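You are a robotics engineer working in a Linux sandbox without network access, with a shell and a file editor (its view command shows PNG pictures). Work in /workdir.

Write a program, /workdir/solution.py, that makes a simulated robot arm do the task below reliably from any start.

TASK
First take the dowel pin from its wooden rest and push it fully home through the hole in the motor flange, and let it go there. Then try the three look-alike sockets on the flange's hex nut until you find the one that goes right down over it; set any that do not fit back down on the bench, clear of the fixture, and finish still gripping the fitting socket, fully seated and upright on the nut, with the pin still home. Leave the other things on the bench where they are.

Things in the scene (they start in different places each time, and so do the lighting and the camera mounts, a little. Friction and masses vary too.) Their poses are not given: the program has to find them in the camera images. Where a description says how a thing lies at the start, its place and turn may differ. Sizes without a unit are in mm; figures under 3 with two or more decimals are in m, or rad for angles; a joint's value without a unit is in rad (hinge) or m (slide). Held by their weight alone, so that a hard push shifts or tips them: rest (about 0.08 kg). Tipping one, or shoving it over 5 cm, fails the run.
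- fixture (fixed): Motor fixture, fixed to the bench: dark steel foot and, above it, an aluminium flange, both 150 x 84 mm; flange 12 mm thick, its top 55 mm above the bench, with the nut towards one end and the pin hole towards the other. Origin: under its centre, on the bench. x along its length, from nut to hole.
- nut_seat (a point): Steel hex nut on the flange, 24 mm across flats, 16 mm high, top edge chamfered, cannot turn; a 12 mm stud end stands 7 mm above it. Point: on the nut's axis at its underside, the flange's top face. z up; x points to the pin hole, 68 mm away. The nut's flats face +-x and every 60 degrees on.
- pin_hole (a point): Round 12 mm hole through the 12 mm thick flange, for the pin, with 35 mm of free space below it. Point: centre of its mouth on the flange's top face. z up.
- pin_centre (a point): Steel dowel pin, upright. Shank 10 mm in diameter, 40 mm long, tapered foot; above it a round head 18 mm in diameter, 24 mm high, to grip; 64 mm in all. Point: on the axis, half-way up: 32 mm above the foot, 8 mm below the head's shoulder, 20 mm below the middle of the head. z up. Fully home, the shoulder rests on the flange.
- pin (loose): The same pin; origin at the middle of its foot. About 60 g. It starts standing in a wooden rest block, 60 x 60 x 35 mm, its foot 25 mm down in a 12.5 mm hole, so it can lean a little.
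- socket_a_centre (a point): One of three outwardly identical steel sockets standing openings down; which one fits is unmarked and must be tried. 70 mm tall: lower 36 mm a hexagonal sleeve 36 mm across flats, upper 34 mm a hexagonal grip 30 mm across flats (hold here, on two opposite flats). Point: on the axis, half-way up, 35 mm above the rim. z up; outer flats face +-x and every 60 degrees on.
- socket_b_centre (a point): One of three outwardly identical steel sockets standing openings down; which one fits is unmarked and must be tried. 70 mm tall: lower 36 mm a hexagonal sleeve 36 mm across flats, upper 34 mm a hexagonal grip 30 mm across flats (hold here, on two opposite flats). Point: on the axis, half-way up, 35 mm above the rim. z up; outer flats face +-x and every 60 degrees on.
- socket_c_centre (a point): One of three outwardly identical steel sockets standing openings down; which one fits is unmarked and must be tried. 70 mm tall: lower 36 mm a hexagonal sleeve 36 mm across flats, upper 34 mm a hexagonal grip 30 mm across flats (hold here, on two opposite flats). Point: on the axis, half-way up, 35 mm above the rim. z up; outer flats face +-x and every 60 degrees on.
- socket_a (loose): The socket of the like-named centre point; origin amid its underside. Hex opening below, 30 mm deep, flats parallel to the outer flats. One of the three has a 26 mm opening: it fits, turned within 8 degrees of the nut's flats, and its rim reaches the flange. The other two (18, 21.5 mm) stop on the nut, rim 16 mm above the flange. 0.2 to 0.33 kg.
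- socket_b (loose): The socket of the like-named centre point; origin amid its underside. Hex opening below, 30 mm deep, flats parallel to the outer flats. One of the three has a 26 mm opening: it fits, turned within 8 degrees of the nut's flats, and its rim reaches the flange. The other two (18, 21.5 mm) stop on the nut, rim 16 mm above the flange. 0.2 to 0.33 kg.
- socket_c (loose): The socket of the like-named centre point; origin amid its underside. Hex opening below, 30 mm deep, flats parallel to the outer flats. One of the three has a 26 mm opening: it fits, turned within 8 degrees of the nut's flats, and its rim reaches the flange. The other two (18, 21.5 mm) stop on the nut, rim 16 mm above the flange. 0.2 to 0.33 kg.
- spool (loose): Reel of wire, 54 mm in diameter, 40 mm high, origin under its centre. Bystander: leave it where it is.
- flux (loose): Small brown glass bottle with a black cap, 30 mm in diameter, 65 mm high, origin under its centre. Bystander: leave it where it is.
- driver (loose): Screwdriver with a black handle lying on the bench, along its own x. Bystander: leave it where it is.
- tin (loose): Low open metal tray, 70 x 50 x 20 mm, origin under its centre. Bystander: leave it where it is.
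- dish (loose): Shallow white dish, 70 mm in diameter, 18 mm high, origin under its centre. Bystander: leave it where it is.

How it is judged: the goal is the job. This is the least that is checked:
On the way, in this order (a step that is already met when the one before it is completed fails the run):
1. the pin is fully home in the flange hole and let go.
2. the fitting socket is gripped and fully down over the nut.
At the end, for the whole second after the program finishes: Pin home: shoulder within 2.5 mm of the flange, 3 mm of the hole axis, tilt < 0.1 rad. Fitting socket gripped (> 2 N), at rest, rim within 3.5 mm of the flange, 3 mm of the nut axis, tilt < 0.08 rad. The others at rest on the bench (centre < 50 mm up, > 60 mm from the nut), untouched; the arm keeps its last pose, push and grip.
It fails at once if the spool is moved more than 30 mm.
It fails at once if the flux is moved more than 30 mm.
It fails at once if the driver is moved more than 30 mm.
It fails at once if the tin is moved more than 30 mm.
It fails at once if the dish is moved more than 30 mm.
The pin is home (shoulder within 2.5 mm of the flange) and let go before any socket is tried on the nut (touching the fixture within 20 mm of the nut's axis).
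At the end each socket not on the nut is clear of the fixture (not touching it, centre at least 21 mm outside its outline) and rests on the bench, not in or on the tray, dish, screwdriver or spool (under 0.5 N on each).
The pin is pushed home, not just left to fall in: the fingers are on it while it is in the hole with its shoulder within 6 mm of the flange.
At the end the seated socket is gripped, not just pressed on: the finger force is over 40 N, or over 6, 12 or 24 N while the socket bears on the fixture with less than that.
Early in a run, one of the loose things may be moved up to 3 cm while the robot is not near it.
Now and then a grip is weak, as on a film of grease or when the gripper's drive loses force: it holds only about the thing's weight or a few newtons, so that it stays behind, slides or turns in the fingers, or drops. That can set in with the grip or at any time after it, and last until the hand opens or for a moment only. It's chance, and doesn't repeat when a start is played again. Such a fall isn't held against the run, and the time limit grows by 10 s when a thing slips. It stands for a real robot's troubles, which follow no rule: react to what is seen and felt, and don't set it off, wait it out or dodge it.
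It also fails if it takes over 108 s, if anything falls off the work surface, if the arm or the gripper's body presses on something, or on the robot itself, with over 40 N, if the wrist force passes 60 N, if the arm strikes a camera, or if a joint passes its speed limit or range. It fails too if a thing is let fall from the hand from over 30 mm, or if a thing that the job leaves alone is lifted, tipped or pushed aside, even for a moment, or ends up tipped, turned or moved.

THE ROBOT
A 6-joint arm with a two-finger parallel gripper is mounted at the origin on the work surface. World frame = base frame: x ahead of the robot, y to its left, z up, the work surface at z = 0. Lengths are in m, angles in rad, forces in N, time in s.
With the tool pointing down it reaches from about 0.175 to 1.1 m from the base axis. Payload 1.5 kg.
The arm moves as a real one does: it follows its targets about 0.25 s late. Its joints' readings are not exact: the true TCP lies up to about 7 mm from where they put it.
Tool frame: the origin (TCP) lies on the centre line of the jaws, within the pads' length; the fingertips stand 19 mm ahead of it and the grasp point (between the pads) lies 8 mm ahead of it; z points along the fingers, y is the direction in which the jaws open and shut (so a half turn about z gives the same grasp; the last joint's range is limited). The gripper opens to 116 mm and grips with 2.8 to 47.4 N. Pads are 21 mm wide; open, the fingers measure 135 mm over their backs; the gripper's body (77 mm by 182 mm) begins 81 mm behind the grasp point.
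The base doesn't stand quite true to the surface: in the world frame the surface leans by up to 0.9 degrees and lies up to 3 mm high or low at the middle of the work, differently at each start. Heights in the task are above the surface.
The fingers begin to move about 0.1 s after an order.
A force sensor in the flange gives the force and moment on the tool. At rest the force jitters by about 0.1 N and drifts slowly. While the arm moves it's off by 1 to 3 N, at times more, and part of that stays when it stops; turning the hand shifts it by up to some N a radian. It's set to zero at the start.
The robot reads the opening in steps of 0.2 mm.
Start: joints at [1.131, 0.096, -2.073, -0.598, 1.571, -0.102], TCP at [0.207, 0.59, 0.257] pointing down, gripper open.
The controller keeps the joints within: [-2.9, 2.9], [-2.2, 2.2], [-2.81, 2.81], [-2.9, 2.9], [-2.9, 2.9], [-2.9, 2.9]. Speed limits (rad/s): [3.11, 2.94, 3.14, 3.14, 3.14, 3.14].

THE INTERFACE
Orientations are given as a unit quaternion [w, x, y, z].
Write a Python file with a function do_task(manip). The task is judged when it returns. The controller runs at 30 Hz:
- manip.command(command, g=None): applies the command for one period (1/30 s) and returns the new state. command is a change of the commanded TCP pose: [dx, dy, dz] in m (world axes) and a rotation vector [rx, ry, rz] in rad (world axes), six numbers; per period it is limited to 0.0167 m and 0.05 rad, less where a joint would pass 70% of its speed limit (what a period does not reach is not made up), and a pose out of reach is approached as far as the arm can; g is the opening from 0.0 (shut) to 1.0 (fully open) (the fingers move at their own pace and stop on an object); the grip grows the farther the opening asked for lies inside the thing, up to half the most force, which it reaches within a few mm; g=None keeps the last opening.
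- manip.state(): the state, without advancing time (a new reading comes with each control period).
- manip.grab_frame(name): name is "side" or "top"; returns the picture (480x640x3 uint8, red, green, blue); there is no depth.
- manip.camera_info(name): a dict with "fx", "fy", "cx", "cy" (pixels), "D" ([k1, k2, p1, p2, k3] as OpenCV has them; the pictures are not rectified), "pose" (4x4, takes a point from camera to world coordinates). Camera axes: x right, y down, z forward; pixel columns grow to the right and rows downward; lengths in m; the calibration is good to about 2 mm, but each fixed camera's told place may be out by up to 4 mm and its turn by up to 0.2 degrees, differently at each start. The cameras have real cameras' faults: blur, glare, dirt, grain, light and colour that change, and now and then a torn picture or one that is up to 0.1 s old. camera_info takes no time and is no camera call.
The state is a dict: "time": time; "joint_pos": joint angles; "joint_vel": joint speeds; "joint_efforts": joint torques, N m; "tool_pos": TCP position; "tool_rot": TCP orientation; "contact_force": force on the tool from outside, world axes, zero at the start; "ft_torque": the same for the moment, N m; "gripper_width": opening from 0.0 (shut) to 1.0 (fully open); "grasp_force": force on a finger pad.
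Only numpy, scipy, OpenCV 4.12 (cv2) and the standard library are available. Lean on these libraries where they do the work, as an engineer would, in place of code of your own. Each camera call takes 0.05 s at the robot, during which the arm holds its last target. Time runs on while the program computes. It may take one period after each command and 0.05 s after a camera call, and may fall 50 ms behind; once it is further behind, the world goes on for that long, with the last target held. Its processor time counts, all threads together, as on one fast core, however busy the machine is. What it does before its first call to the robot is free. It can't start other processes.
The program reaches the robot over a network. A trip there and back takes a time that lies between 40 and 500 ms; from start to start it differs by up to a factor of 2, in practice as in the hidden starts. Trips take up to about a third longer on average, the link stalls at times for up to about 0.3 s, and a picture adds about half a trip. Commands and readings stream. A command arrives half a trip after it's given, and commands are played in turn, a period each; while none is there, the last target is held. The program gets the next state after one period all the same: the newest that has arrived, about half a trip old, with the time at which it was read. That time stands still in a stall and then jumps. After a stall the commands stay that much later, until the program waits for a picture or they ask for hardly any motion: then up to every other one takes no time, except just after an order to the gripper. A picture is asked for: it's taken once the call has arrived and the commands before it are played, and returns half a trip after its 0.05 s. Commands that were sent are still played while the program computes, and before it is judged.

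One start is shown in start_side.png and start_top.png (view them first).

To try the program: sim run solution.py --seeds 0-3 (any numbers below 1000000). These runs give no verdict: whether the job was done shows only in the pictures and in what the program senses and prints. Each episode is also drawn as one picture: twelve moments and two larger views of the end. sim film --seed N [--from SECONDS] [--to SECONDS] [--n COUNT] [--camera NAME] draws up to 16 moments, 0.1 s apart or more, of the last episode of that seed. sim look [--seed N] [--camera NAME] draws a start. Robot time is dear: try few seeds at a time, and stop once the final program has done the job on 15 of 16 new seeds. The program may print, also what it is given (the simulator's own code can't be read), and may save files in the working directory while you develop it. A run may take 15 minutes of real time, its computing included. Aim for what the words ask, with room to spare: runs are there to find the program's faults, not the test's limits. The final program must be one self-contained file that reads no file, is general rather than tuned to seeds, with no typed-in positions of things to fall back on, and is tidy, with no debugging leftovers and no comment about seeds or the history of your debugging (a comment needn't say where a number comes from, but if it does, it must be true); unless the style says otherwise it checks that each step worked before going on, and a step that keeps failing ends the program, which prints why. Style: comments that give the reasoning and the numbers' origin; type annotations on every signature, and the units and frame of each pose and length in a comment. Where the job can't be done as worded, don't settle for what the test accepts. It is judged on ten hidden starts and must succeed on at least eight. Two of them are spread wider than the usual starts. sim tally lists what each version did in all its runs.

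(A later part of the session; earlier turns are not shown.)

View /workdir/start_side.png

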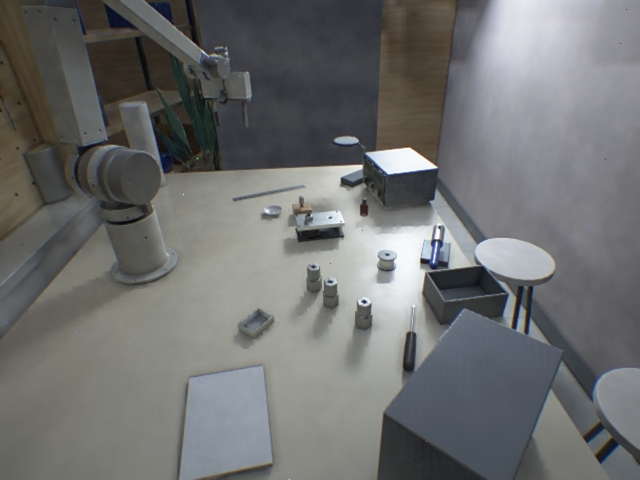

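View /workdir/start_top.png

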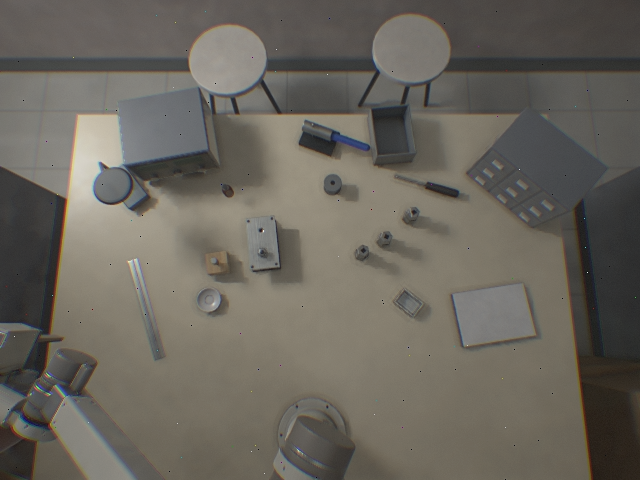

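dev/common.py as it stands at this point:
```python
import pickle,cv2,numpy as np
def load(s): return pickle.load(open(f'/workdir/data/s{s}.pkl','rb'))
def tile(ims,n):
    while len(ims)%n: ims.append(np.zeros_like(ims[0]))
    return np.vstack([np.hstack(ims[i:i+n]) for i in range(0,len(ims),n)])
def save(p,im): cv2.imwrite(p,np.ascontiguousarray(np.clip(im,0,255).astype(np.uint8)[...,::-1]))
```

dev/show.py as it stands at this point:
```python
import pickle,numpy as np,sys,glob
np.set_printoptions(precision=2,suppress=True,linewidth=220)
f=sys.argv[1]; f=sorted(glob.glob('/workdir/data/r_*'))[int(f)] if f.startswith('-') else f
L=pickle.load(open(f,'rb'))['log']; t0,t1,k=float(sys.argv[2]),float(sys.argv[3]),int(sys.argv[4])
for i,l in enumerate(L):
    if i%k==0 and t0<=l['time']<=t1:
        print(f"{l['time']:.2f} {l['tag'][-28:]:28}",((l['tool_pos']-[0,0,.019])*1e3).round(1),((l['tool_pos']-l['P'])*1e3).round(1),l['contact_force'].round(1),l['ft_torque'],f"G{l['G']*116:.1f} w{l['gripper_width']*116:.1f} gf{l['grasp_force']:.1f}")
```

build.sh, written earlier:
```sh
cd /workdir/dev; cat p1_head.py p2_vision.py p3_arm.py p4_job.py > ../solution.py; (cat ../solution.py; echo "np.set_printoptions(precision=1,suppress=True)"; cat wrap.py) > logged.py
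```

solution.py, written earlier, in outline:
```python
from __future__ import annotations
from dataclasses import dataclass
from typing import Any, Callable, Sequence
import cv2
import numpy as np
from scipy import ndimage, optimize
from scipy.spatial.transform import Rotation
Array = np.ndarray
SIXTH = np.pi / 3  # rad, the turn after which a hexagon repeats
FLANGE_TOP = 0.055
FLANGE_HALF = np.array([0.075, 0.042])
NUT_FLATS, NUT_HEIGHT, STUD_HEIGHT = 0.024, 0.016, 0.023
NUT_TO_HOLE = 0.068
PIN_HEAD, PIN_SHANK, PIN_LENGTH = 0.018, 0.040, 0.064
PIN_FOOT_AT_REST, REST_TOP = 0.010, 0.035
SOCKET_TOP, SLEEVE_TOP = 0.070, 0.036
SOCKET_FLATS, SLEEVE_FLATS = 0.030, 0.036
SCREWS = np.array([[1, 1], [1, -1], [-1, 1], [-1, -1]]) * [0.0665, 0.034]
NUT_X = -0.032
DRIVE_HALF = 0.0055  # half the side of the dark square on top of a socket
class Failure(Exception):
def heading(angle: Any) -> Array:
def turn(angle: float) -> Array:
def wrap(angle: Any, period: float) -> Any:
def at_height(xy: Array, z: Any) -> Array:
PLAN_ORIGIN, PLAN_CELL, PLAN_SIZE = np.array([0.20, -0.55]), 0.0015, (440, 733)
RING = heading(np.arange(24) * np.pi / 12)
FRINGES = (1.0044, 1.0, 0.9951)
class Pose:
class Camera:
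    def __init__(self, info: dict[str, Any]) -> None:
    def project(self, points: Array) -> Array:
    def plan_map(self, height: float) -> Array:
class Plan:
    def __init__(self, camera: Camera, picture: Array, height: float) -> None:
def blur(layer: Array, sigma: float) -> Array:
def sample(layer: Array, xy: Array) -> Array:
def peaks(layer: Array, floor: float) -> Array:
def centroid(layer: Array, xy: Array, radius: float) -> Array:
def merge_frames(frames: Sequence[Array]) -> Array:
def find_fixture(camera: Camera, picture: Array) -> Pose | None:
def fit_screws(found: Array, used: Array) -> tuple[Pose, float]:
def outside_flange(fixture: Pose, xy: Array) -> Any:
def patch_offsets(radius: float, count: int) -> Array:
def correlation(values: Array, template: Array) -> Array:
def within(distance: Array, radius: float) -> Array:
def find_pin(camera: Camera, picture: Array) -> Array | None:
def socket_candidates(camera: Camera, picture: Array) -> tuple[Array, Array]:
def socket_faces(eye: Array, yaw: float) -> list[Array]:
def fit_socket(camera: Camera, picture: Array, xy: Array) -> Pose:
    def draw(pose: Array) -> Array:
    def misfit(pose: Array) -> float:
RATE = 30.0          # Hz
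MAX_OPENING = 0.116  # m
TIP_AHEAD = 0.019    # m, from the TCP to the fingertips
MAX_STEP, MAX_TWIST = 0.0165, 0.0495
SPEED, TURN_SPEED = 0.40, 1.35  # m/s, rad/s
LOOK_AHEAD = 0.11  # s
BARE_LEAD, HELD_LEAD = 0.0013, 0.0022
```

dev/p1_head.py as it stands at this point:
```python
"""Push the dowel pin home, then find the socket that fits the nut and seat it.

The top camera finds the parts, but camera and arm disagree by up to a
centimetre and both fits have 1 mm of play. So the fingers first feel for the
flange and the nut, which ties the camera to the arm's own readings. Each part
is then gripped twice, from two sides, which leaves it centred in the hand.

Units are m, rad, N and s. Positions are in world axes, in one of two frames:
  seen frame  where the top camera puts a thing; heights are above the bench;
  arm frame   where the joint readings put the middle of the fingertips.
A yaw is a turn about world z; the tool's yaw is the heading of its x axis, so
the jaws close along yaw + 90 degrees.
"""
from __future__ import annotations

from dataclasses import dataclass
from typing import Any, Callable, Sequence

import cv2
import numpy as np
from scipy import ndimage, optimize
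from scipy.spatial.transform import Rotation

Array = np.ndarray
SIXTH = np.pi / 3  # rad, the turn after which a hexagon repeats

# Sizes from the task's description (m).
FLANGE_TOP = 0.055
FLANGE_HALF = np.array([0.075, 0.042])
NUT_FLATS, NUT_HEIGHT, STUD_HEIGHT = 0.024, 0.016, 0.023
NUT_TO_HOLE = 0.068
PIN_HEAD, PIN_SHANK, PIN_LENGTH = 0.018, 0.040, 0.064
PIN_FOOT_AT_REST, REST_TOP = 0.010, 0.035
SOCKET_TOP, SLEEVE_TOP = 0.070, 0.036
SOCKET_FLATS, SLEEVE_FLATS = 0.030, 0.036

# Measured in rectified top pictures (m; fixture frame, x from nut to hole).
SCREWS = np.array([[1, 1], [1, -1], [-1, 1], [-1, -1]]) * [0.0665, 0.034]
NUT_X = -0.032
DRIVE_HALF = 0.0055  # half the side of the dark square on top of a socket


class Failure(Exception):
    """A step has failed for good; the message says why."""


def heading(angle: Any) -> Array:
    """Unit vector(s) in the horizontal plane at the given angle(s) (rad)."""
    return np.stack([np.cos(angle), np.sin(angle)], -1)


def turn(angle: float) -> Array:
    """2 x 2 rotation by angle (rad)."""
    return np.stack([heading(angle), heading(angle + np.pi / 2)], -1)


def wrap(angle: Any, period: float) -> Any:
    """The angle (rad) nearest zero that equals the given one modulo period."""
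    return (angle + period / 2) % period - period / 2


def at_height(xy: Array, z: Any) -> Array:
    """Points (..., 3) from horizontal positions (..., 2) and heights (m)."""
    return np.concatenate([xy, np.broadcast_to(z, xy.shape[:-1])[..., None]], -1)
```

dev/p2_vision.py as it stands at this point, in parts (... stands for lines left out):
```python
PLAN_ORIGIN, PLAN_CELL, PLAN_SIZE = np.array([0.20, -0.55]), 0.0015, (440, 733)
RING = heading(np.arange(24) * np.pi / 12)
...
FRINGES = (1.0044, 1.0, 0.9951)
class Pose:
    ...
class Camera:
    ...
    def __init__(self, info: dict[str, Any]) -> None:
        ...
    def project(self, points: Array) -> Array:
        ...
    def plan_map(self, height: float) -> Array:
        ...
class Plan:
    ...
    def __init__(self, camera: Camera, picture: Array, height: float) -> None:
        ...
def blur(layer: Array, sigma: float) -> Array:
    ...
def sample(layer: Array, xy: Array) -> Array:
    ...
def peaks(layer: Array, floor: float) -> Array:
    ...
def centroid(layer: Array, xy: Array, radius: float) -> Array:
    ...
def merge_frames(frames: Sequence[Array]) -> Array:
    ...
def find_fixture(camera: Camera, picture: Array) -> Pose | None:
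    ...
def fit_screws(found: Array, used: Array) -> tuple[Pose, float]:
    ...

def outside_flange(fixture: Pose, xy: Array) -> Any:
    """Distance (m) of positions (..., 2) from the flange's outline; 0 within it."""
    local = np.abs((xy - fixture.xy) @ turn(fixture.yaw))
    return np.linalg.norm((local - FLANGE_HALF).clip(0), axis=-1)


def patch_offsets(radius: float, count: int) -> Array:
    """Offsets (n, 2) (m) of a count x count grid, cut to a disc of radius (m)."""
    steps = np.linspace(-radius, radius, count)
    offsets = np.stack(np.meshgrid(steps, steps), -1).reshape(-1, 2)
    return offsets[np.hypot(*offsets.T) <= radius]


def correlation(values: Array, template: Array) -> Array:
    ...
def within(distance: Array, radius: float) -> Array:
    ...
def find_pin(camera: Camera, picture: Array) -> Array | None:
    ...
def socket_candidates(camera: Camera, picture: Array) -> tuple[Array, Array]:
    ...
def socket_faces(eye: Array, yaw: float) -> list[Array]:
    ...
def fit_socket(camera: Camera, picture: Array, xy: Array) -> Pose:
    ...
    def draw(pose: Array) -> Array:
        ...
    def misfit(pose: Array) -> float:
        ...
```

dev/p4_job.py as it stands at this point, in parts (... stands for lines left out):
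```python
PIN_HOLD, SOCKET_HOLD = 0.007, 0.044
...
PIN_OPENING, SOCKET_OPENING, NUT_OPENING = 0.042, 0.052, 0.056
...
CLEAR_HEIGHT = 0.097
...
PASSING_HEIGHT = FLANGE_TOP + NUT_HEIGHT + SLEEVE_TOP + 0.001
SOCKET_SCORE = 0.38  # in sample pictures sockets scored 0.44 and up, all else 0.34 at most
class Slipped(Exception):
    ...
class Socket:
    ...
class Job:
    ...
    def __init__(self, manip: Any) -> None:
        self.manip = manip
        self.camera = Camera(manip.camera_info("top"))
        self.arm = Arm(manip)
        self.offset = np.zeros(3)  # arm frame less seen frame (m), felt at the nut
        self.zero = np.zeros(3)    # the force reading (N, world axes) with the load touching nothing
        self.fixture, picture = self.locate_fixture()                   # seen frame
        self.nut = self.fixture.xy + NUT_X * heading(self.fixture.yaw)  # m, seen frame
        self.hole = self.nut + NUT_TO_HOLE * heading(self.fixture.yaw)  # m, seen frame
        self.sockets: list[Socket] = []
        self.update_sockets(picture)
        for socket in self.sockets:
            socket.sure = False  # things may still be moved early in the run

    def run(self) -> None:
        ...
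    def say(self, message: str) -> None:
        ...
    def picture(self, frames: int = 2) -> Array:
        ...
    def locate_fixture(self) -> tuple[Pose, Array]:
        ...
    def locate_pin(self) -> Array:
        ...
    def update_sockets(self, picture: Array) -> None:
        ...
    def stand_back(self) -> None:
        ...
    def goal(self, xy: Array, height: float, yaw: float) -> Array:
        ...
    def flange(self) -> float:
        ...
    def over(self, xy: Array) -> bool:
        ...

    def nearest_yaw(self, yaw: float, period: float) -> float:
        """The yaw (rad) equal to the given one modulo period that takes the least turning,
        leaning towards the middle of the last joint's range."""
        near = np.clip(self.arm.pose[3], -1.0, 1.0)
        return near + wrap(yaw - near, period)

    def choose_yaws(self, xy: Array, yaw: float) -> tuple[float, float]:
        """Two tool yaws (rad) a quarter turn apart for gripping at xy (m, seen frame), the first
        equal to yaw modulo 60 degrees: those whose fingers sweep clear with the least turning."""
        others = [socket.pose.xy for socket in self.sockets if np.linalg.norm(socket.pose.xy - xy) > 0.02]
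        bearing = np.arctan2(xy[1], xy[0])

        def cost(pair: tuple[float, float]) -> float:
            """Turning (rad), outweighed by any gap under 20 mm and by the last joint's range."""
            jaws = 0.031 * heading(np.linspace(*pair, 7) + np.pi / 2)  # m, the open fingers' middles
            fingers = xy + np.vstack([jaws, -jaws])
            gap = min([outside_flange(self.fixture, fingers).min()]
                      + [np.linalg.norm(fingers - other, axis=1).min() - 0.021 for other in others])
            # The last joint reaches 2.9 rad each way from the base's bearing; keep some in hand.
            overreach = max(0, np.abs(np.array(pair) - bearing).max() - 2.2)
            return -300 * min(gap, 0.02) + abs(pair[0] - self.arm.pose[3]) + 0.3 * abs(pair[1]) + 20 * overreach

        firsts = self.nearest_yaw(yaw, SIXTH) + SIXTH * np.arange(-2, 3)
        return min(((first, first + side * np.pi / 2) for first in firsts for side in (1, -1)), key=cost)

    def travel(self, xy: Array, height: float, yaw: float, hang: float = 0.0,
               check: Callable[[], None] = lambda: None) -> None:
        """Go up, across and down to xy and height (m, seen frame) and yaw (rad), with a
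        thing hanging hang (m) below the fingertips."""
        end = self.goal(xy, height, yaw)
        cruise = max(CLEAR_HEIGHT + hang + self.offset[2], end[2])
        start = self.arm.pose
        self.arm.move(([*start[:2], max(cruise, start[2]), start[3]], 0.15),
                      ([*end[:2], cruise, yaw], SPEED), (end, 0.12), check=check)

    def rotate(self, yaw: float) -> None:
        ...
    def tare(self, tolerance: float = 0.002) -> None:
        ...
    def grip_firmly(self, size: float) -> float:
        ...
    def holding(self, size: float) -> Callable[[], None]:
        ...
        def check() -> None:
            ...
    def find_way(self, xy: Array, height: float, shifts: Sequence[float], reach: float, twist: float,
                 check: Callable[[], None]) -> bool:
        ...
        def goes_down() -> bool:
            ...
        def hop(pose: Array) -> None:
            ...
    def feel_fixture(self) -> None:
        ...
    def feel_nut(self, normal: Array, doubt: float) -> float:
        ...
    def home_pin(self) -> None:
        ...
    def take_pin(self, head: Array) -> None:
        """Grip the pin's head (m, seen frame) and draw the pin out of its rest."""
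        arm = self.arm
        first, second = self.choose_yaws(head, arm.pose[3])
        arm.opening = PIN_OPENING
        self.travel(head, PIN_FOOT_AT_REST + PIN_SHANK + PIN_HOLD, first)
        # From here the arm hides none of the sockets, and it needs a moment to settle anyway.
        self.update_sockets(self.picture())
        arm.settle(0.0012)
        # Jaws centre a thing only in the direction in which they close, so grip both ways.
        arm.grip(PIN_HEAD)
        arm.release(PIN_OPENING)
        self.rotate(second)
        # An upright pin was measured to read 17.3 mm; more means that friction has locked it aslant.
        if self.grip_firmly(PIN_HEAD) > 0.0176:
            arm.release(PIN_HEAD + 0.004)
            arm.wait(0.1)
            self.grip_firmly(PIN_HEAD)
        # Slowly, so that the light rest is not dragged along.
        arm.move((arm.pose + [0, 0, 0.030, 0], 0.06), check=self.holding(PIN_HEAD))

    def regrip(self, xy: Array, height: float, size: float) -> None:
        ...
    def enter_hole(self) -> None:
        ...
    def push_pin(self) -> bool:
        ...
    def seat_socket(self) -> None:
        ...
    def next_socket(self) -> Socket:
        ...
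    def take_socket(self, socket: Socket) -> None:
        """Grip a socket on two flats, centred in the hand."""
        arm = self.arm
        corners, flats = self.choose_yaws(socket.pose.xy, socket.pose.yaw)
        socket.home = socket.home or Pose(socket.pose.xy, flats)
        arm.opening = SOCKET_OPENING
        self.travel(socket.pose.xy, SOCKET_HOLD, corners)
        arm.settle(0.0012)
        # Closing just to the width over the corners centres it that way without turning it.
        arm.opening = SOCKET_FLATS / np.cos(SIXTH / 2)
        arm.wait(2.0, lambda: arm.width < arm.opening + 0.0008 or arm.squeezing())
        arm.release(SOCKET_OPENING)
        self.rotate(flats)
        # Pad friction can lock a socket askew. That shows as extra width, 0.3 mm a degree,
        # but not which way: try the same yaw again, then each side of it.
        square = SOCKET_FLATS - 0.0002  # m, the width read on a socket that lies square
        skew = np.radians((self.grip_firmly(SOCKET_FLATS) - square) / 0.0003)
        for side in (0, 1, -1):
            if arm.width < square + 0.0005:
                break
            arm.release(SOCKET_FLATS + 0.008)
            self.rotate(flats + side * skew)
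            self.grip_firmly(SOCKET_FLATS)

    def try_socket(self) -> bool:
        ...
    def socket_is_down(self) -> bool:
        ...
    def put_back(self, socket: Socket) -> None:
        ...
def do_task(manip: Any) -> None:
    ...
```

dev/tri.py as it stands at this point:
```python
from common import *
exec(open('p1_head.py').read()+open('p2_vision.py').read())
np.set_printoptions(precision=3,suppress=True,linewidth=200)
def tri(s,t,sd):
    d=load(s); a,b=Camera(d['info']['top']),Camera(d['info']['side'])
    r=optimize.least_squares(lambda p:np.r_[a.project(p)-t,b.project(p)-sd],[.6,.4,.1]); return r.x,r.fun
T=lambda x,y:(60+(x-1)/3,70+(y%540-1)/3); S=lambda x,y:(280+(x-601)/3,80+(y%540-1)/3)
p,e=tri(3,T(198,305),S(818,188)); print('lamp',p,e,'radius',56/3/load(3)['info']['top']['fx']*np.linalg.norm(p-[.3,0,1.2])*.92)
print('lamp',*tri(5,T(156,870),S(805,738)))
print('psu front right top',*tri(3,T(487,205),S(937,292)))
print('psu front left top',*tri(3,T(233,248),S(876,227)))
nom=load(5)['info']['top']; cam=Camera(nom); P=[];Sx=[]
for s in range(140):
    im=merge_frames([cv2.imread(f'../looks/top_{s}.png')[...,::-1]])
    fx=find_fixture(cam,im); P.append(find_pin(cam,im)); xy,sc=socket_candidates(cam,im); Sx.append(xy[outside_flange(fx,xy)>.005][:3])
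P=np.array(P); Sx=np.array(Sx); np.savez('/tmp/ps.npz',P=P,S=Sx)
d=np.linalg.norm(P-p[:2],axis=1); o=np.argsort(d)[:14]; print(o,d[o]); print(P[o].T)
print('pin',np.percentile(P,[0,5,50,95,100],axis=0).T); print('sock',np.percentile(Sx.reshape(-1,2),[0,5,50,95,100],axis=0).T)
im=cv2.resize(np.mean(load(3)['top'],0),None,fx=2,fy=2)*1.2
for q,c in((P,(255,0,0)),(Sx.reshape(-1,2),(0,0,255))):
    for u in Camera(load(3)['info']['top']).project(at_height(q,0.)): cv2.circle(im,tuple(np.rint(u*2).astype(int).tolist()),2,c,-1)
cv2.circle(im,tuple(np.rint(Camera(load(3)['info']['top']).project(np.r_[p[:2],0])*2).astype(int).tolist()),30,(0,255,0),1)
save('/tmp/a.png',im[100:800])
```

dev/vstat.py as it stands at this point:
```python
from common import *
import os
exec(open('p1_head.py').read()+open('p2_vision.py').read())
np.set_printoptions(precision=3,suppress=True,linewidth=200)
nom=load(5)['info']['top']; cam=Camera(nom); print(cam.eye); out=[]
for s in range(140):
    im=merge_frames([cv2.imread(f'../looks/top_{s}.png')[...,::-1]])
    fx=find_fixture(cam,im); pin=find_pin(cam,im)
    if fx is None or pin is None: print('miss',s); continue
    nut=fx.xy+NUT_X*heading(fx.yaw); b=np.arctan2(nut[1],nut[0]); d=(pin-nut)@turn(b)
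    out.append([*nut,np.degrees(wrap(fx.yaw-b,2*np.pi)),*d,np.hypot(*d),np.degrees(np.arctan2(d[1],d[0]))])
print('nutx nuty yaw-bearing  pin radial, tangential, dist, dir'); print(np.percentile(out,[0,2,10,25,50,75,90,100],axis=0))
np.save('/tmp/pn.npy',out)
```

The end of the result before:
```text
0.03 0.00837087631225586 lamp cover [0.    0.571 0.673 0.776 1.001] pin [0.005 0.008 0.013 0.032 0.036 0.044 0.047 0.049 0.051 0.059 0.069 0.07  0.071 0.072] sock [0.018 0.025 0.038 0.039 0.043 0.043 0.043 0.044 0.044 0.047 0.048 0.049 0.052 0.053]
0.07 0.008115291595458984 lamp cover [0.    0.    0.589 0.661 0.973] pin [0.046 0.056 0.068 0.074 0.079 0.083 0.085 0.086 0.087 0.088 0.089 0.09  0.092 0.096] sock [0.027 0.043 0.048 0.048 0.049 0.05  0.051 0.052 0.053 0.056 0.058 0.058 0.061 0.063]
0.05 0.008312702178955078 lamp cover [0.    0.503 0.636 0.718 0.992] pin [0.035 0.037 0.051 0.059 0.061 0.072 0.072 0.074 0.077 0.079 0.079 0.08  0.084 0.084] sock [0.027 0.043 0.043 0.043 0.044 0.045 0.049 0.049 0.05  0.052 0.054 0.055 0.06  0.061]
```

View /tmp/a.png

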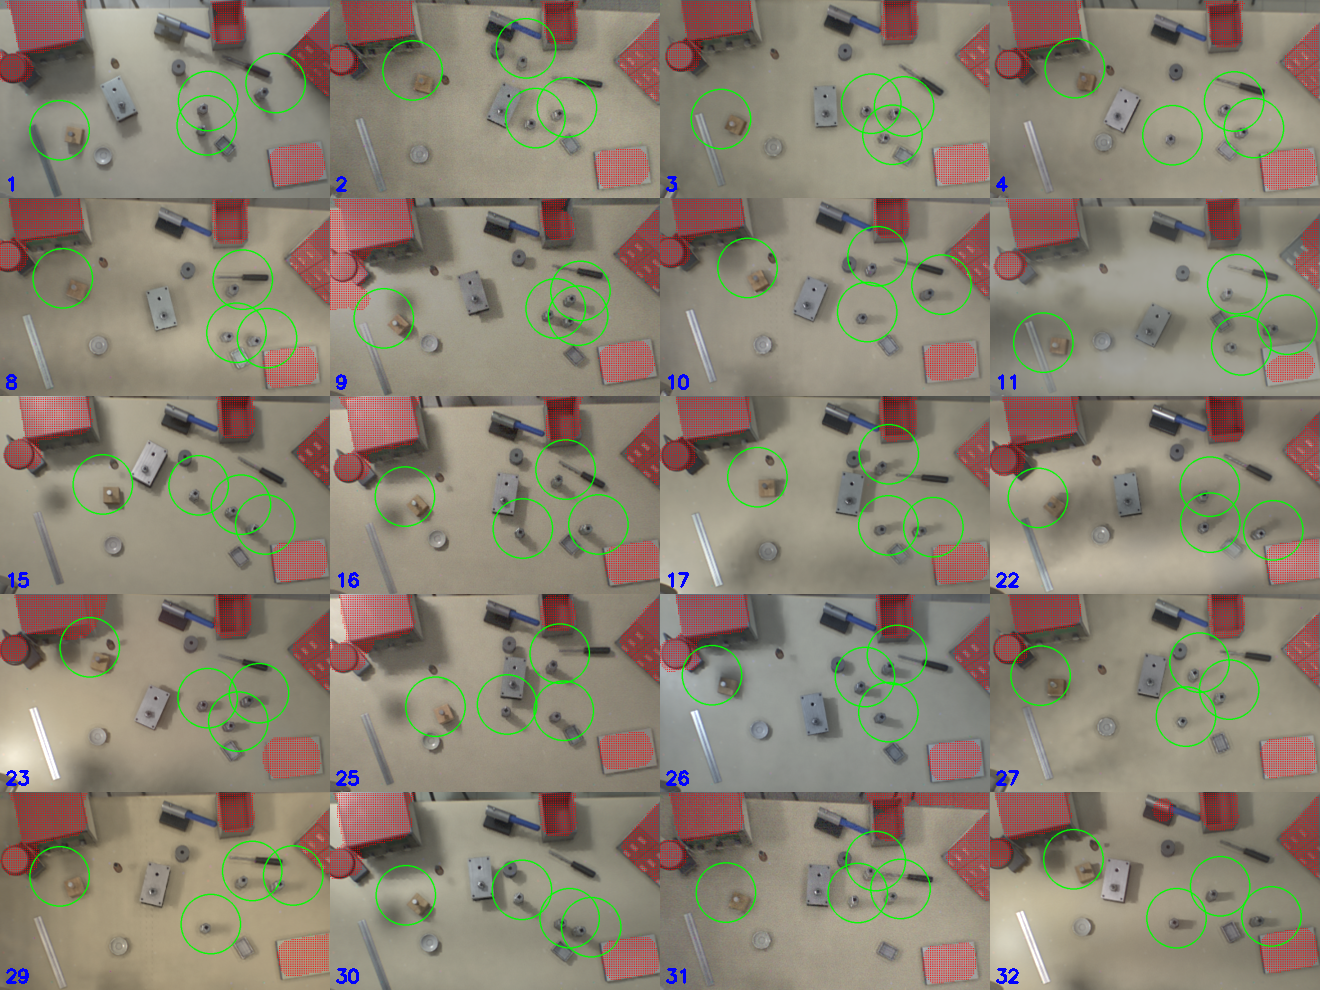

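```bash
cd /workdir; cat > dev/ed.py <<'E'
def edit(p,pairs):
    s=open(p).read()
    for a,b in pairs:
        assert s.count(a)==1,a
        s=s.replace(a,b)
    open(p,'w').write(s)
E
python3 - <<'E'
import sys; sys.path.insert(0,'dev')
from ed import edit
edit('dev/p1_head.py',[('''SOCKET_FLATS, SLEEVE_FLATS = 0.030, 0.036
''','''SOCKET_FLATS, SLEEVE_FLATS = 0.030, 0.036
BODY_HALF = np.array([0.0385, 0.091])  # of the gripper's body, along the tool's x and y
''')])
edit('dev/p2_vision.py',[('''def patch_offsets(''','''def find_clutter(camera: Camera, picture: Array, fixture: Pose) -> Array:
    """Points (n, 2) (m, seen frame) of the big grey things, such as the lamp, that the gripper's
    body might strike. One view gives no heights, so all but the fixture are taken to be tall."""
    height = 0.185  # m, about the middle of the body when the fingers are at a part on the bench
    # Cells of 6 mm will do. The disc, 78 mm wide, fits in none of the loose things.
    grey = (blur(Plan(camera, picture, height).steel, 0.004)[::4, ::4] > 0.05).astype(np.uint8)
    big = cv2.morphologyEx(grey, cv2.MORPH_OPEN, cv2.getStructuringElement(cv2.MORPH_ELLIPSE, (13, 13)))
    xy, eye = PLAN_ORIGIN + 4 * PLAN_CELL * np.argwhere(big)[:, ::-1], camera.eye
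    at_flange = eye[:2] + (xy - eye[:2]) * (eye[2] - FLANGE_TOP) / (eye[2] - height)
    return xy[outside_flange(fixture, at_flange) > 0.03]


def patch_offsets(''')])
s=open('dev/p4_job.py').read()
a=s.index('    def choose_yaws'); b=s.index('    def travel(')
s=s[:a]+'''    def choose_yaws(self, xy: Array, firsts: Array, turns: Sequence[float]) -> tuple[float, float]:
        """Two tool yaws (rad) for gripping at xy (m, seen frame) from two sides: one of firsts, and
        one of turns (rad) to either side of that, chosen so that the hand swings clear."""
        others = [socket.pose.xy for socket in self.sockets if np.linalg.norm(socket.pose.xy - xy) > 0.02]
        clutter = self.clutter[np.linalg.norm(self.clutter - xy, axis=1) < 0.12] - xy
        bearing = np.arctan2(xy[1], xy[0])

        def cost(pair: tuple[float, float]) -> float:
            """Room for the fingers counts most, then room for the body, and time least."""
            yaws = np.linspace(*pair, 7)
            jaws = 0.031 * heading(yaws + np.pi / 2)  # m, the open fingers' middles
            fingers = xy + np.vstack([jaws, -jaws])
            gap = min([outside_flange(self.fixture, fingers).min()]
                      + [np.linalg.norm(fingers - other, axis=1).min() - 0.021 for other in others])
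            # How deep (m) the clutter comes into the body, grown by 10 mm for errors of position.
            overlap = (BODY_HALF + 0.01 - np.abs([clutter @ turn(yaw) for yaw in yaws])).min(-1).max(initial=0)
            # The last joint reaches 2.9 rad each way from the base's bearing; keep some in hand.
            overreach = max(0, np.abs(yaws - bearing).max() - 2.2)
            # A full quarter turn centres the thing best.
            turning = abs(pair[0] - self.arm.pose[3]) + 0.3 * abs(pair[1]) - 2 * abs(pair[1] - pair[0])
            return -1000 * min(gap, 0.02) + 200 * overlap + 20 * overreach + turning

        return min(((first, first + side * angle) for first in firsts for angle in turns for side in (1, -1)),
                   key=cost)

'''+s[b:]
open('dev/p4_job.py','w').write(s)
edit('dev/p4_job.py',[
('self.choose_yaws(head, arm.pose[3])','self.choose_yaws(head, arm.pose[3] + np.radians(np.arange(-90, 91, 15)), (np.pi / 2, SIXTH))'),
('''        corners, flats = self.choose_yaws(socket.pose.xy, socket.pose.yaw)
''','''        over_corners = self.nearest_yaw(socket.pose.yaw, SIXTH) + SIXTH * np.arange(-2, 3)
        corners, flats = self.choose_yaws(socket.pose.xy, over_corners, (np.pi / 2,))
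'''),
('''        self.sockets: list[Socket] = []
''','''        self.clutter = find_clutter(self.camera, picture, self.fixture)  # m, seen frame
        self.sockets: list[Socket] = []
''')])
E
sh dev/build.sh; cd dev; cat > yawtest.py <<'E'
from common import *
import sys,types,time
sys.path.insert(0,'..'); from solution import *
cam=Camera(load(5)['info']['top']); Z=np.load('/tmp/ps.npz'); n60=0; gaps=[]
for s in range(140):
    im=merge_frames([cv2.imread(f'../looks/top_{s}.png')[...,::-1]]); j=Job.__new__(Job); j.fixture=find_fixture(cam,im); j.clutter=find_clutter(cam,im,j.fixture)
    j.sockets=[Socket(Pose(q,0.3)) for q in Z['S'][s]]; j.arm=types.SimpleNamespace(pose=np.array([0,0,0,1.13])); j.arm.pose[3]=j.nearest_yaw(j.fixture.yaw+np.pi/2,np.pi)
    P=Z['P'][s]; t=time.time(); a,b=j.choose_yaws(P,j.arm.pose[3]+np.radians(np.arange(-90,91,15)),(np.pi/2,SIXTH)); t=time.time()-t
    v=np.array([.646,.513])-P
    clear=min(np.linalg.norm((np.abs(v@turn(y))-BODY_HALF).clip(0)) for y in np.linspace(a,b,30))-.05
    n60+=abs(a-b)<1.2
    if clear<.03: print(s,P.round(3),np.degrees([a,b]).round(),f'lamp clearance {clear*1e3:.0f} mm')
print(n60,t)
pts=np.array([[482.5,166],[546.5,221.5]]); c3=Camera(load(3)['info']['top'])
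A,B=[optimize.least_squares(lambda p:c3.project(np.r_[p,0])-u,[.6,-.5]).x for u in pts]; print('cabinet front',A,B)
S=Z['S'].reshape(-1,2); u=((S-A)@(B-A)/((B-A)@(B-A))).clip(0,1); print(np.sort(np.linalg.norm(S-A-u[:,None]*(B-A),axis=1))[:5])
E
python3 yawtest.py
```

```text
26 [0.588 0.376] [85. 25.] lamp clearance 22 mm
27 [0.587 0.379] [78. 18.] lamp clearance 11 mm
74 [0.508 0.41 ] [ 68. -22.] lamp clearance 26 mm
88 [0.562 0.372] [100.  10.] lamp clearance 26 mm
97 [0.577 0.426] [73. 13.] lamp clearance -2 mm
99 [0.613 0.359] [115.  25.] lamp clearance 17 mm
104 [0.59  0.428] [67.  7.] lamp clearance -22 mm
110 [0.591 0.355] [105.  15.] lamp clearance 23 mm
115 [0.581 0.379] [108.  18.] lamp clearance 18 mm
15 0.007050275802612305
cabinet front [ 0.74699881 -0.48196717] [ 0.57740724 -0.66379736]
[0.1583767  0.16008052 0.16561105 0.16850311 0.17709025]
```

```bash
cd /workdir/dev; cat > clut2.py <<'E'
from common import *
import sys
sys.path.insert(0,'..'); from solution import *
cam=Camera(load(5)['info']['top']); Z=np.load('/tmp/ps.npz'); T=[]
for s in (104,97,27,135,26,115,99,88):
    im=merge_frames([cv2.imread(f'../looks/top_{s}.png')[...,::-1]]); xy=find_clutter(cam,im,find_fixture(cam,im))
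    v=cv2.remap(im,cam.plan_map(.185),None,1); v=v*130/v.mean()
    for u in np.rint((xy-PLAN_ORIGIN)/PLAN_CELL).astype(int): v[u[1],u[0]]=(255,0,0)
    px=lambda q:tuple(np.rint((q-PLAN_ORIGIN)/PLAN_CELL).astype(int).tolist())
    cv2.circle(v,px(Z['P'][s]),66,(0,255,0),1);cv2.circle(v,px(Z['P'][s]),2,(0,255,0),-1); cv2.circle(v,px(np.array([.646,.513])),33,(0,0,255),1)
    T.append(cv2.resize(v[::-1,::-1].transpose(1,0,2)[40:280,:200],None,fx=1.6,fy=1.6))
save('/tmp/a.png',tile(T,4))
E
python3 clut2.py
```

View /tmp/a.png

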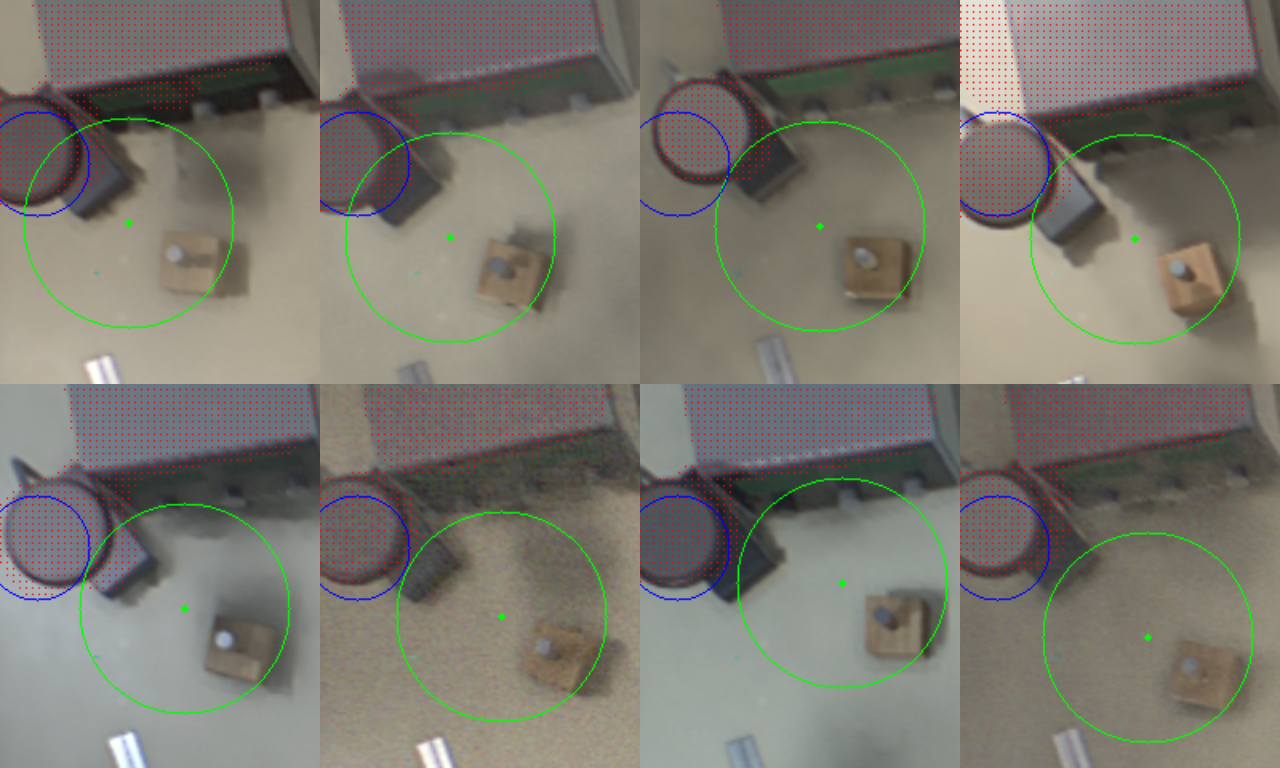

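```bash
cd /workdir; python3 - <<'E'
import sys; sys.path.insert(0,'dev')
from ed import edit
edit('dev/p4_job.py',[
('''            # How deep (m) the clutter comes into the body, grown by 10 mm for errors of position.
            overlap = (BODY_HALF + 0.01 - np.abs([clutter @ turn(yaw) for yaw in yaws])).min(-1).max(initial=0)
''','''            # How deep (m) each point of clutter comes into the body, grown by 10 mm for errors of position.
            depths = (BODY_HALF + 0.01 - np.abs([clutter @ turn(yaw) for yaw in yaws])).min(-1).clip(0)
            overlap = np.sqrt((depths ** 2).sum(1).max())
'''),
('200 * overlap','50 * overlap'),('np.arange(-90, 91, 15)','np.arange(-90, 91, 10)')])
E
sh dev/build.sh; cd dev; sed -i 's/91,15/91,10/' yawtest.py; python3 yawtest.py
```

```text
26 [0.588 0.376] [90. 30.] lamp clearance 30 mm
27 [0.587 0.379] [88. -2.] lamp clearance -3 mm
88 [0.562 0.372] [100.  10.] lamp clearance 26 mm
97 [0.577 0.426] [78. 18.] lamp clearance 3 mm
99 [0.613 0.359] [115.  25.] lamp clearance 17 mm
104 [0.59  0.428] [67.  7.] lamp clearance -22 mm
110 [0.591 0.355] [110.  20.] lamp clearance 27 mm
115 [0.581 0.379] [98.  8.] lamp clearance 6 mm
135 [0.575 0.384] [98.  8.] lamp clearance 6 mm
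7 0.01000523567199707
cabinet front [ 0.74699881 -0.48196717] [ 0.57740724 -0.66379736]
[0.1583767  0.16008052 0.16561105 0.16850311 0.17709025]
```

```bash
cd /workdir; sed -i 's/50 \* overlap/100 * overlap/; s/(np.pi \/ 2, SIXTH))/np.radians([90, 60, 30]))/' dev/p4_job.py; sh dev/build.sh; cd dev; cat > yawtest2.py <<'E'
from common import *
import sys,types,time,collections
sys.path.insert(0,'..'); from solution import *
C=collections.Counter()
def case(name,cam,im,true):
    j=Job.__new__(Job); j.fixture=find_fixture(cam,im); j.clutter=find_clutter(cam,im,j.fixture); j.sockets=[]
    j.arm=types.SimpleNamespace(pose=np.array([0,0,0,1.13])); j.arm.pose[3]=j.nearest_yaw(j.fixture.yaw+np.pi/2,np.pi)
    P=find_pin(cam,im); a,b=j.choose_yaws(P,j.arm.pose[3]+np.radians(np.arange(-90,91,10)),np.radians([90,60,30]))
    v=np.array([.646,.513])-P
    clear=min(np.linalg.norm((np.abs(v@turn(y))-BODY_HALF).clip(0)) for y in np.linspace(a,b,30))-.05
    C[round(np.degrees(abs(a-b)))]+=1
    if clear<.03 or abs(a-b)<.6: print(name,true,P.round(3),np.degrees([a,b]).round(),f'lamp clearance {clear*1e3:.0f} mm')
d=pickle.load(open('../data/r_1799224357.452.pkl','rb')); case('104',Camera(d['info']['top']),merge_frames([p[2] for p in d['pics'][:2]]),1)
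for s in range(140):
    if s<28: d=load(s); case(s,Camera(d['info']['top']),merge_frames(d['top'][:2]),1)
    else: case(s,Camera(load(5)['info']['top']),merge_frames([cv2.imread(f'../looks/top_{s}.png')[...,::-1]]),0)
print(C)
E
python3 yawtest2.py
```

```text
104 1 [0.576 0.421] [58. 28.] lamp clearance 17 mm
9 1 [0.478 0.379] [56. 26.] lamp clearance 117 mm
22 1 [0.524 0.403] [89. -1.] lamp clearance 30 mm
23 1 [0.665 0.263] [48. 18.] lamp clearance 102 mm
26 1 [0.572 0.393] [92. 32.] lamp clearance 29 mm
27 1 [0.564 0.404] [80. 20.] lamp clearance 26 mm
72 0 [0.561 0.316] [36.  6.] lamp clearance 67 mm
88 0 [0.562 0.372] [100.  10.] lamp clearance 26 mm
97 0 [0.577 0.426] [78. 18.] lamp clearance 3 mm
99 0 [0.613 0.359] [115.  25.] lamp clearance 17 mm
104 0 [0.59  0.428] [57. 27.] lamp clearance 1 mm
110 0 [0.591 0.355] [110.  20.] lamp clearance 27 mm
115 0 [0.581 0.379] [98.  8.] lamp clearance 6 mm
Counter({90: 127, 60: 9, 30: 5})
```

```bash
cd /workdir; python3 dev/show.py data/r_1799224414.020.pkl 39.5 45 4; echo;  python3 dev/show.py data/r_1799224414.020.pkl 56.5 62 4
```

```text
39.55 find_way.goes_down.feel_down [411.  151.1 114.2] [0.  0.6 2.8] [-5.6 -0.6 -2.4] [-0.04  0.21 -0.11] G25.0 w29.8 gf23.7
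39.67 find_way.goes_down.feel_down [411.1 151.1 113.7] [0.1 0.7 2.9] [-5.4 -0.9 -2.3] [-0.04  0.21 -0.11] G25.0 w29.8 gf23.7
39.81 find_way.goes_down.feel_down [411.1 151.1 113. ] [0.1 0.7 2.9] [-5.3 -0.4 -1.9] [-0.06  0.21 -0.11] G25.0 w29.8 gf23.7
39.95 find_way.goes_down.feel_down [411.  151.1 112.1] [0.  0.7 2.8] [-5.3 -0.8 -2. ] [-0.04  0.21 -0.1 ] G25.0 w29.8 gf23.7
40.08 find_way.goes_down.feel_down [411.1 151.1 111.5] [0.  0.8 2.9] [-5.3 -0.5 -2. ] [-0.06  0.2  -0.11] G25.0 w29.8 gf23.7
40.22 find_way.goes_down.feel_down [411.1 151.2 110.8] [0.  0.8 2.9] [-5.4 -0.6 -2. ] [-0.05  0.22 -0.1 ] G25.0 w29.8 gf23.7
40.35 find_way.goes_down.feel_down [411.1 151.2 110.1] [-0.   0.9  2.9] [-5.3 -0.7 -2.6] [-0.03  0.21 -0.11] G25.0 w29.8 gf23.7
40.48 find_way.goes_down.feel_down [411.1 151.2 109.4] [-0.   0.9  2.9] [-5.5 -0.8 -2.1] [-0.04  0.22 -0.11] G25.0 w29.8 gf23.7
40.62 find_way.goes_down.feel_down [411.1 151.2 108.7] [-0.   0.9  2.9] [-5.4 -0.8 -2.3] [-0.06  0.22 -0.11] G25.0 w29.8 gf23.7
40.75 find_way.goes_down.feel_down [411.1 151.2 108. ] [-0.   1.   2.9] [-5.6 -1.  -1.9] [-0.1   0.22 -0.1 ] G25.0 w29.8 gf23.7
40.88 find_way.goes_down.feel_down [411.3 151.  107.4] [0.1 0.9 2.9] [-5.8 -1.4 -1. ] [-0.28  0.3  -0.12] G25.0 w29.8 gf23.7
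41.02 find_way.goes_down.feel_down [411.4 151.  106.9] [0.3 0.8 2.9] [-8.9 -3.1  5.4] [-0.7   1.12 -0.13] G25.0 w29.8 gf23.7
41.15 try_socket.find_way.sweep    [411.7 151.  106.6] [0.3 2.  2.9] [-15.6  -4.7  16.5] [-1.15  2.84 -0.14] G25.0 w29.8 gf23.8
41.28 try_socket.find_way.sweep    [412.  151.1 106.4] [0.3 2.7 2.7] [-17.7  -5.   21.4] [-1.29  3.58 -0.13] G25.0 w29.8 gf23.9
41.41 try_socket.find_way.sweep    [412.2 151.1 106.3] [0.3 3.4 2.6] [-20.   -5.5  25.1] [-1.34  4.03 -0.18] G25.0 w30.0 gf24.0
41.55 try_socket.find_way.sweep    [412.3 151.1 106.2] [0.2 3.9 2.5] [-20.5  -4.6  25.8] [-1.11  4.18 -0.22] G25.0 w30.0 gf24.0
41.67 try_socket.find_way.sweep    [412.4 150.6 106.1] [ 1.8 -0.5  2.4] [-21.5  -2.5  27. ] [-0.58  4.45 -0.22] G25.0 w30.0 gf24.0
41.82 try_socket.find_way.sweep    [412.6 150.2 106.1] [ 2.2 -1.5  2.4] [-20.2  -0.9  26.6] [-0.25  4.16 -0.11] G25.0 w30.0 gf24.0
41.95 try_socket.find_way.sweep    [412.6 150.1 106.1] [ 2.4 -2.2  2.4] [-20.5  -3.1  26.5] [-0.72  4.2   0.01] G25.0 w30.0 gf24.0
42.08 try_socket.find_way.sweep    [412.6 150.1 106. ] [ 2.6 -2.8  2.3] [-21.1  -3.1  26.2] [-0.75  4.32  0.01] G25.0 w30.0 gf24.0
42.22 try_socket.find_way.sweep    [412.5 150.4 106.1] [ 2.8 -3.2  2.4] [-20.5  -5.4  26.1] [-1.12  4.14 -0.01] G25.0 w30.0 gf24.0
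42.34 try_socket.find_way.sweep    [412.4 150.8 106.1] [ 2.9 -3.4  2.4] [-19.5  -6.5  25.1] [-1.47  3.91 -0.12] G25.0 w30.0 gf24.0
42.48 try_socket.find_way.sweep    [412.2 151.3 106.1] [ 2.9 -3.5  2.4] [-18.6  -6.5  23.5] [-1.59  3.68 -0.21] G25.0 w30.0 gf24.0
42.61 try_socket.find_way.sweep    [412.  151.6 106.1] [ 3.  -3.8  2.4] [-18.2  -7.4  23. ] [-1.85  3.55 -0.25] G25.0 w30.0 gf24.0
42.75 try_socket.find_way.sweep    [411.9 151.9 106.1] [ 3.1 -4.1  2.4] [-16.6  -8.9  22.4] [-2.18  3.26 -0.24] G25.0 w30.0 gf24.0
42.88 try_socket.find_way.sweep    [411.8 152.2 106.1] [ 3.2 -4.5  2.4] [-14.7  -9.7  19.8] [-2.4   2.64 -0.05] G25.0 w30.0 gf23.9
43.02 try_socket.find_way.sweep    [411.6 152.7 106.1] [ 3.3 -4.6  2.5] [-13.3  -9.4  17.5] [-2.32  2.25 -0.07] G25.0 w30.0 gf23.9
43.15 seat_socket.put_back.move    [411.4 153.4 106.2] [1.4 0.6 2.4] [-11.9  -8.5  15.4] [-2.11  1.95 -0.08] G25.0 w30.0 gf23.8
43.28 seat_socket.put_back.move    [411.4 154.  106.1] [ 1.3  1.2 -5.3] [-13.2 -10.1  19.2] [-2.46  2.29 -0.11] G25.0 w30.0 gf23.9
43.41 seat_socket.put_back.move    [411.3 154.2 106.1] [  1.2   1.5 -24.3] [-13.4  -8.4  19.1] [-2.14  2.33 -0.23] G25.0 w30.0 gf23.9
43.55 seat_socket.put_back.move    [410.8 154.2 106.4] [  0.8   1.4 -39.3] [-3.2 -4.3  0.4] [-1.02 -0.31 -0.11] G25.0 w29.8 gf23.6
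43.67 seat_socket.put_back.move    [406.1 153.8 110.4] [ -4.    1.1 -37.9] [-1.5 -0.4 -7. ] [ 0.04 -0.99 -0.08] G25.0 w29.8 gf23.5
43.77 seat_socket.put_back.move    [404.9 153.3 120. ] [ -5.2   0.5 -25.8] [-5.3 -0.8 -3.1] [-0.04  0.23 -0.11] G25.0 w29.8 gf23.6
43.77 seat_socket.put_back.wait    [404.9 153.3 120. ] [ -5.2   0.5 -25.7] [-5.3 -0.8 -3.1] [-0.04  0.23 -0.11] G25.0 w29.8 gf23.6
44.08 put_back.travel.move         [408.3 153.4 143.1] [-2.7  2.4 -2.5] [-5.4 -0.7 -2.3] [-0.04  0.19 -0.11] G25.0 w29.8 gf23.6
44.22 put_back.travel.move         [409.1 153.1 144.7] [-20.8  35.4   0.6] [-5.6 -0.6 -2.9] [-0.03  0.21 -0.12] G25.0 w29.8 gf23.6
44.35 put_back.travel.move         [409.6 152.7 145.2] [-51.7  90.    3.6] [-5.4 -0.5 -2.7] [ 0.01  0.24 -0.11] G25.0 w29.8 gf23.6
44.48 put_back.travel.move         [414.9 144.3 146.8] [-72.9 128.2   7.2] [-7.4  0.1 -2. ] [ 0.13  0.32 -0.11] G25.0 w29.8 gf23.6
44.62 put_back.travel.move         [432.1 114.9 146.2] [-82.  145.2   8.7] [-6.   1.4 -2.7] [ 0.05  0.28 -0.12] G25.0 w29.8 gf23.6
44.75 put_back.travel.move         [457.5  73.  144.6] [-83.  149.6   9.2] [-5.3 -0.2 -2.4] [-0.01  0.21 -0.13] G25.0 w29.8 gf23.6
44.88 put_back.travel.move         [483.7  28.  142.7] [-76.3 138.6  13. ] [-4.9 -0.7 -1.8] [-0.04  0.21 -0.11] G25.0 w29.8 gf23.6

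56.62 find_way.goes_down.feel_down [411.2 150.8 110.7] [0.1 0.5 2.9] [-2.6 -2.2 -3.1] [-0.1  0.1 -0.1] G25.0 w29.8 gf23.7
56.75 find_way.goes_down.feel_down [411.2 150.8 110. ] [0.1 0.5 2.8] [-2.7 -2.1 -3.6] [-0.08  0.11 -0.11] G25.0 w29.8 gf23.7
56.88 find_way.goes_down.feel_down [411.2 150.8 109.3] [0.1 0.5 2.9] [-3.  -1.9 -3.3] [-0.09  0.1  -0.11] G25.0 w29.8 gf23.7
57.02 find_way.goes_down.feel_down [411.7 150.9 109. ] [0.6 0.6 3. ] [-4.3 -2.6  2.4] [-0.2   0.44 -0.12] G25.0 w29.8 gf23.7
57.15 find_way.goes_down.feel_down [412.4 151.  108.9] [1.3 0.7 3. ] [-6.  -3.1  9.1] [-0.33  0.89 -0.13] G25.0 w29.8 gf23.7
57.28 try_socket.find_way.sweep    [412.6 151.1 108.5] [ 1.9 -0.2  2.6] [-2.1 -1.8  1.9] [ 0.07 -0.05 -0.12] G25.0 w29.8 gf21.8
57.41 find_way.goes_down.feel_down [412.4 151.1 107.8] [ 1.6 -0.1  2.1] [-2.6 -1.2  2. ] [ 0.17 -0.   -0.12] G25.0 w29.8 gf21.5
57.55 find_way.goes_down.feel_down [412.2 151.  107.5] [ 1.5 -0.1  2.7] [-2.7 -1.7  1.7] [-0.03  0.02 -0.1 ] G25.0 w29.8 gf21.5
57.68 find_way.goes_down.feel_down [411.8 151.2 107.1] [1.  0.1 3. ] [-2.4 -4.7  5.2] [-0.63  0.03 -0.1 ] G25.0 w29.8 gf23.7
57.82 find_way.hop.move            [412.1 151.4 107.1] [1.3 0.3 3. ] [-5.4 -4.7 12.6] [-0.7   0.85 -0.1 ] G25.0 w29.8 gf23.7
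57.95 find_way.hop.move            [412.6 151.6 107. ] [ 1.8  0.5 -0.9] [-7.2 -4.2 17.9] [-0.68  1.31 -0.11] G25.0 w29.8 gf23.7
58.08 find_way.hop.move            [412.8 151.7 107. ] [ 2.1  0.5 -7.6] [-7.1 -4.2 18.5] [-0.72  1.32 -0.1 ] G25.0 w29.8 gf23.7
58.22 find_way.hop.move            [412.7 151.7 107.1] [ 1.9  0.5 -4.3] [-4.9 -3.1 10.2] [-0.39  0.65 -0.09] G25.0 w29.8 gf23.7
58.35 find_way.hop.move            [409.6 151.1 107.7] [-1.2 -0.1 -2. ] [-3.5 -2.3 -4.2] [-0.1   0.15 -0.11] G25.0 w29.8 gf23.7
58.48 find_way.hop.move            [409.6 151.1 109.9] [-1.2 -0.1 -0.3] [-2.7 -2.2 -3.2] [-0.09  0.11 -0.1 ] G25.0 w29.8 gf23.7
58.62 hop.settle.wait              [409.6 151.1 110. ] [-1.2 -0.1 -0.3] [-2.8 -2.5 -3.7] [-0.08  0.11 -0.12] G25.0 w29.8 gf23.7
58.75 hop.settle.wait              [409.6 151.1 110. ] [-1.2 -0.1 -0.3] [-2.9 -2.4 -3.4] [-0.08  0.12 -0.11] G25.0 w29.8 gf23.7
58.88 hop.settle.wait              [409.6 151.1 110. ] [-1.2 -0.1 -0.3] [-3.1 -2.4 -3.4] [-0.08  0.11 -0.12] G25.0 w29.8 gf23.7
59.01 hop.settle.wait              [409.5 151.2 110. ] [-1.2  0.1 -0.3] [-2.9 -2.3 -3.6] [-0.08  0.11 -0.11] G25.0 w29.8 gf23.7
59.15 hop.settle.wait              [409.5 151.4 110. ] [-1.3  0.3 -0.3] [-3.1 -2.3 -3.4] [-0.08  0.12 -0.12] G25.0 w29.8 gf23.7
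59.28 hop.settle.wait              [409.5 151.4 110. ] [-1.3  0.3 -0.3] [-3.  -2.3 -3.5] [-0.1   0.11 -0.12] G25.0 w29.8 gf23.7
59.42 hop.settle.wait              [409.5 151.4 110. ] [-1.3  0.3 -0.3] [-2.9 -2.3 -3.4] [-0.1   0.11 -0.12] G25.0 w29.8 gf23.7
59.55 hop.settle.wait              [409.5 151.4 110. ] [-1.3  0.3 -0.3] [-2.7 -2.6 -3.7] [-0.08  0.11 -0.1 ] G25.0 w29.8 gf23.7
59.68 hop.settle.wait              [409.5 151.5 110. ] [-1.2  0.3 -0.2] [-3.2 -2.7 -3.9] [-0.08  0.14 -0.11] G25.0 w29.8 gf23.7
59.82 find_way.goes_down.feel_down [410.4 151.7 110.7] [-0.3  0.6  0.7] [-2.5 -2.4 -3.7] [-0.08  0.11 -0.1 ] G25.0 w29.8 gf23.7
59.94 find_way.goes_down.feel_down [410.6 151.8 110.8] [-0.2  0.7  1.7] [-2.8 -2.6 -3.7] [-0.09  0.1  -0.11] G25.0 w29.8 gf23.7
60.08 find_way.goes_down.feel_down [410.6 151.8 110.8] [-0.2  0.7  2.6] [-2.9 -2.5 -3.9] [-0.08  0.11 -0.11] G25.0 w29.8 gf23.7
60.21 find_way.goes_down.feel_down [411.2 151.9 111.3] [0.4 0.8 3.2] [-2.8 -2.5 -3.6] [-0.08  0.11 -0.12] G25.0 w29.8 gf23.7
60.34 find_way.goes_down.feel_down [411.9 152.  111.7] [1.  1.  3.1] [-2.6 -2.6 -3.6] [-0.08  0.11 -0.11] G25.0 w29.8 gf23.7
60.48 find_way.goes_down.feel_down [411.8 152.  110.8] [1.1 1.  2.7] [-2.8 -2.6 -3.7] [-0.08  0.13 -0.12] G25.0 w29.8 gf23.7
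60.62 find_way.goes_down.feel_down [411.6 152.  110.1] [0.9 1.  2.9] [-3.2 -2.3 -3.6] [-0.09  0.12 -0.11] G25.0 w29.8 gf23.7
60.75 find_way.goes_down.feel_down [411.5 152.  109.8] [0.8 1.  2.9] [-2.9 -2.3 -3.7] [-0.1   0.15 -0.11] G25.0 w29.8 gf23.7
60.88 find_way.goes_down.feel_down [411.8 152.  109.4] [1.2 1.1 2.9] [-2.8 -2.4 -3.3] [-0.08  0.12 -0.12] G25.0 w29.8 gf23.7
61.02 find_way.goes_down.feel_down [411.9 152.  108.9] [1.3 1.2 2.9] [-3.1 -2.4 -3.6] [-0.08  0.12 -0.11] G25.0 w29.8 gf23.7
61.15 find_way.goes_down.feel_down [412.  152.1 108.6] [1.6 1.3 3. ] [-2.7 -2.3 -3.5] [-0.1   0.11 -0.11] G25.0 w29.8 gf23.7
61.28 find_way.goes_down.feel_down [412.2 152.1 108.3] [1.8 1.4 3. ] [-2.6 -2.1 -3.5] [-0.09  0.12 -0.1 ] G25.0 w29.8 gf23.7
61.42 find_way.goes_down.feel_down [412.3 152.1 108. ] [2.1 1.4 3. ] [-2.7 -2.2 -3.5] [-0.08  0.13 -0.1 ] G25.0 w29.8 gf23.7
61.55 find_way.goes_down.feel_down [411.5 152.  107.2] [1.4 1.3 2.7] [-3.  -1.8 -1.1] [-0.04  0.02 -0.1 ] G25.0 w29.8 gf23.7
61.68 find_way.goes_down.feel_down [411.6 152.  107.2] [1.4 1.3 3. ] [-4.  -2.4  3.3] [-0.18  0.43 -0.11] G25.0 w29.8 gf23.7
61.82 find_way.goes_down.feel_down [412.  151.7 107.1] [1.8 1.  3. ] [-5.2 -1.1  7.7] [ 0.05  0.75 -0.11] G25.0 w29.8 gf23.7
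61.95 seat_socket.put_back.move    [412.4 151.6 107.1] [2.3 0.9 2.9] [-6.1 -2.3 11.2] [-0.16  1.   -0.12] G25.0 w29.8 gf23.7
```

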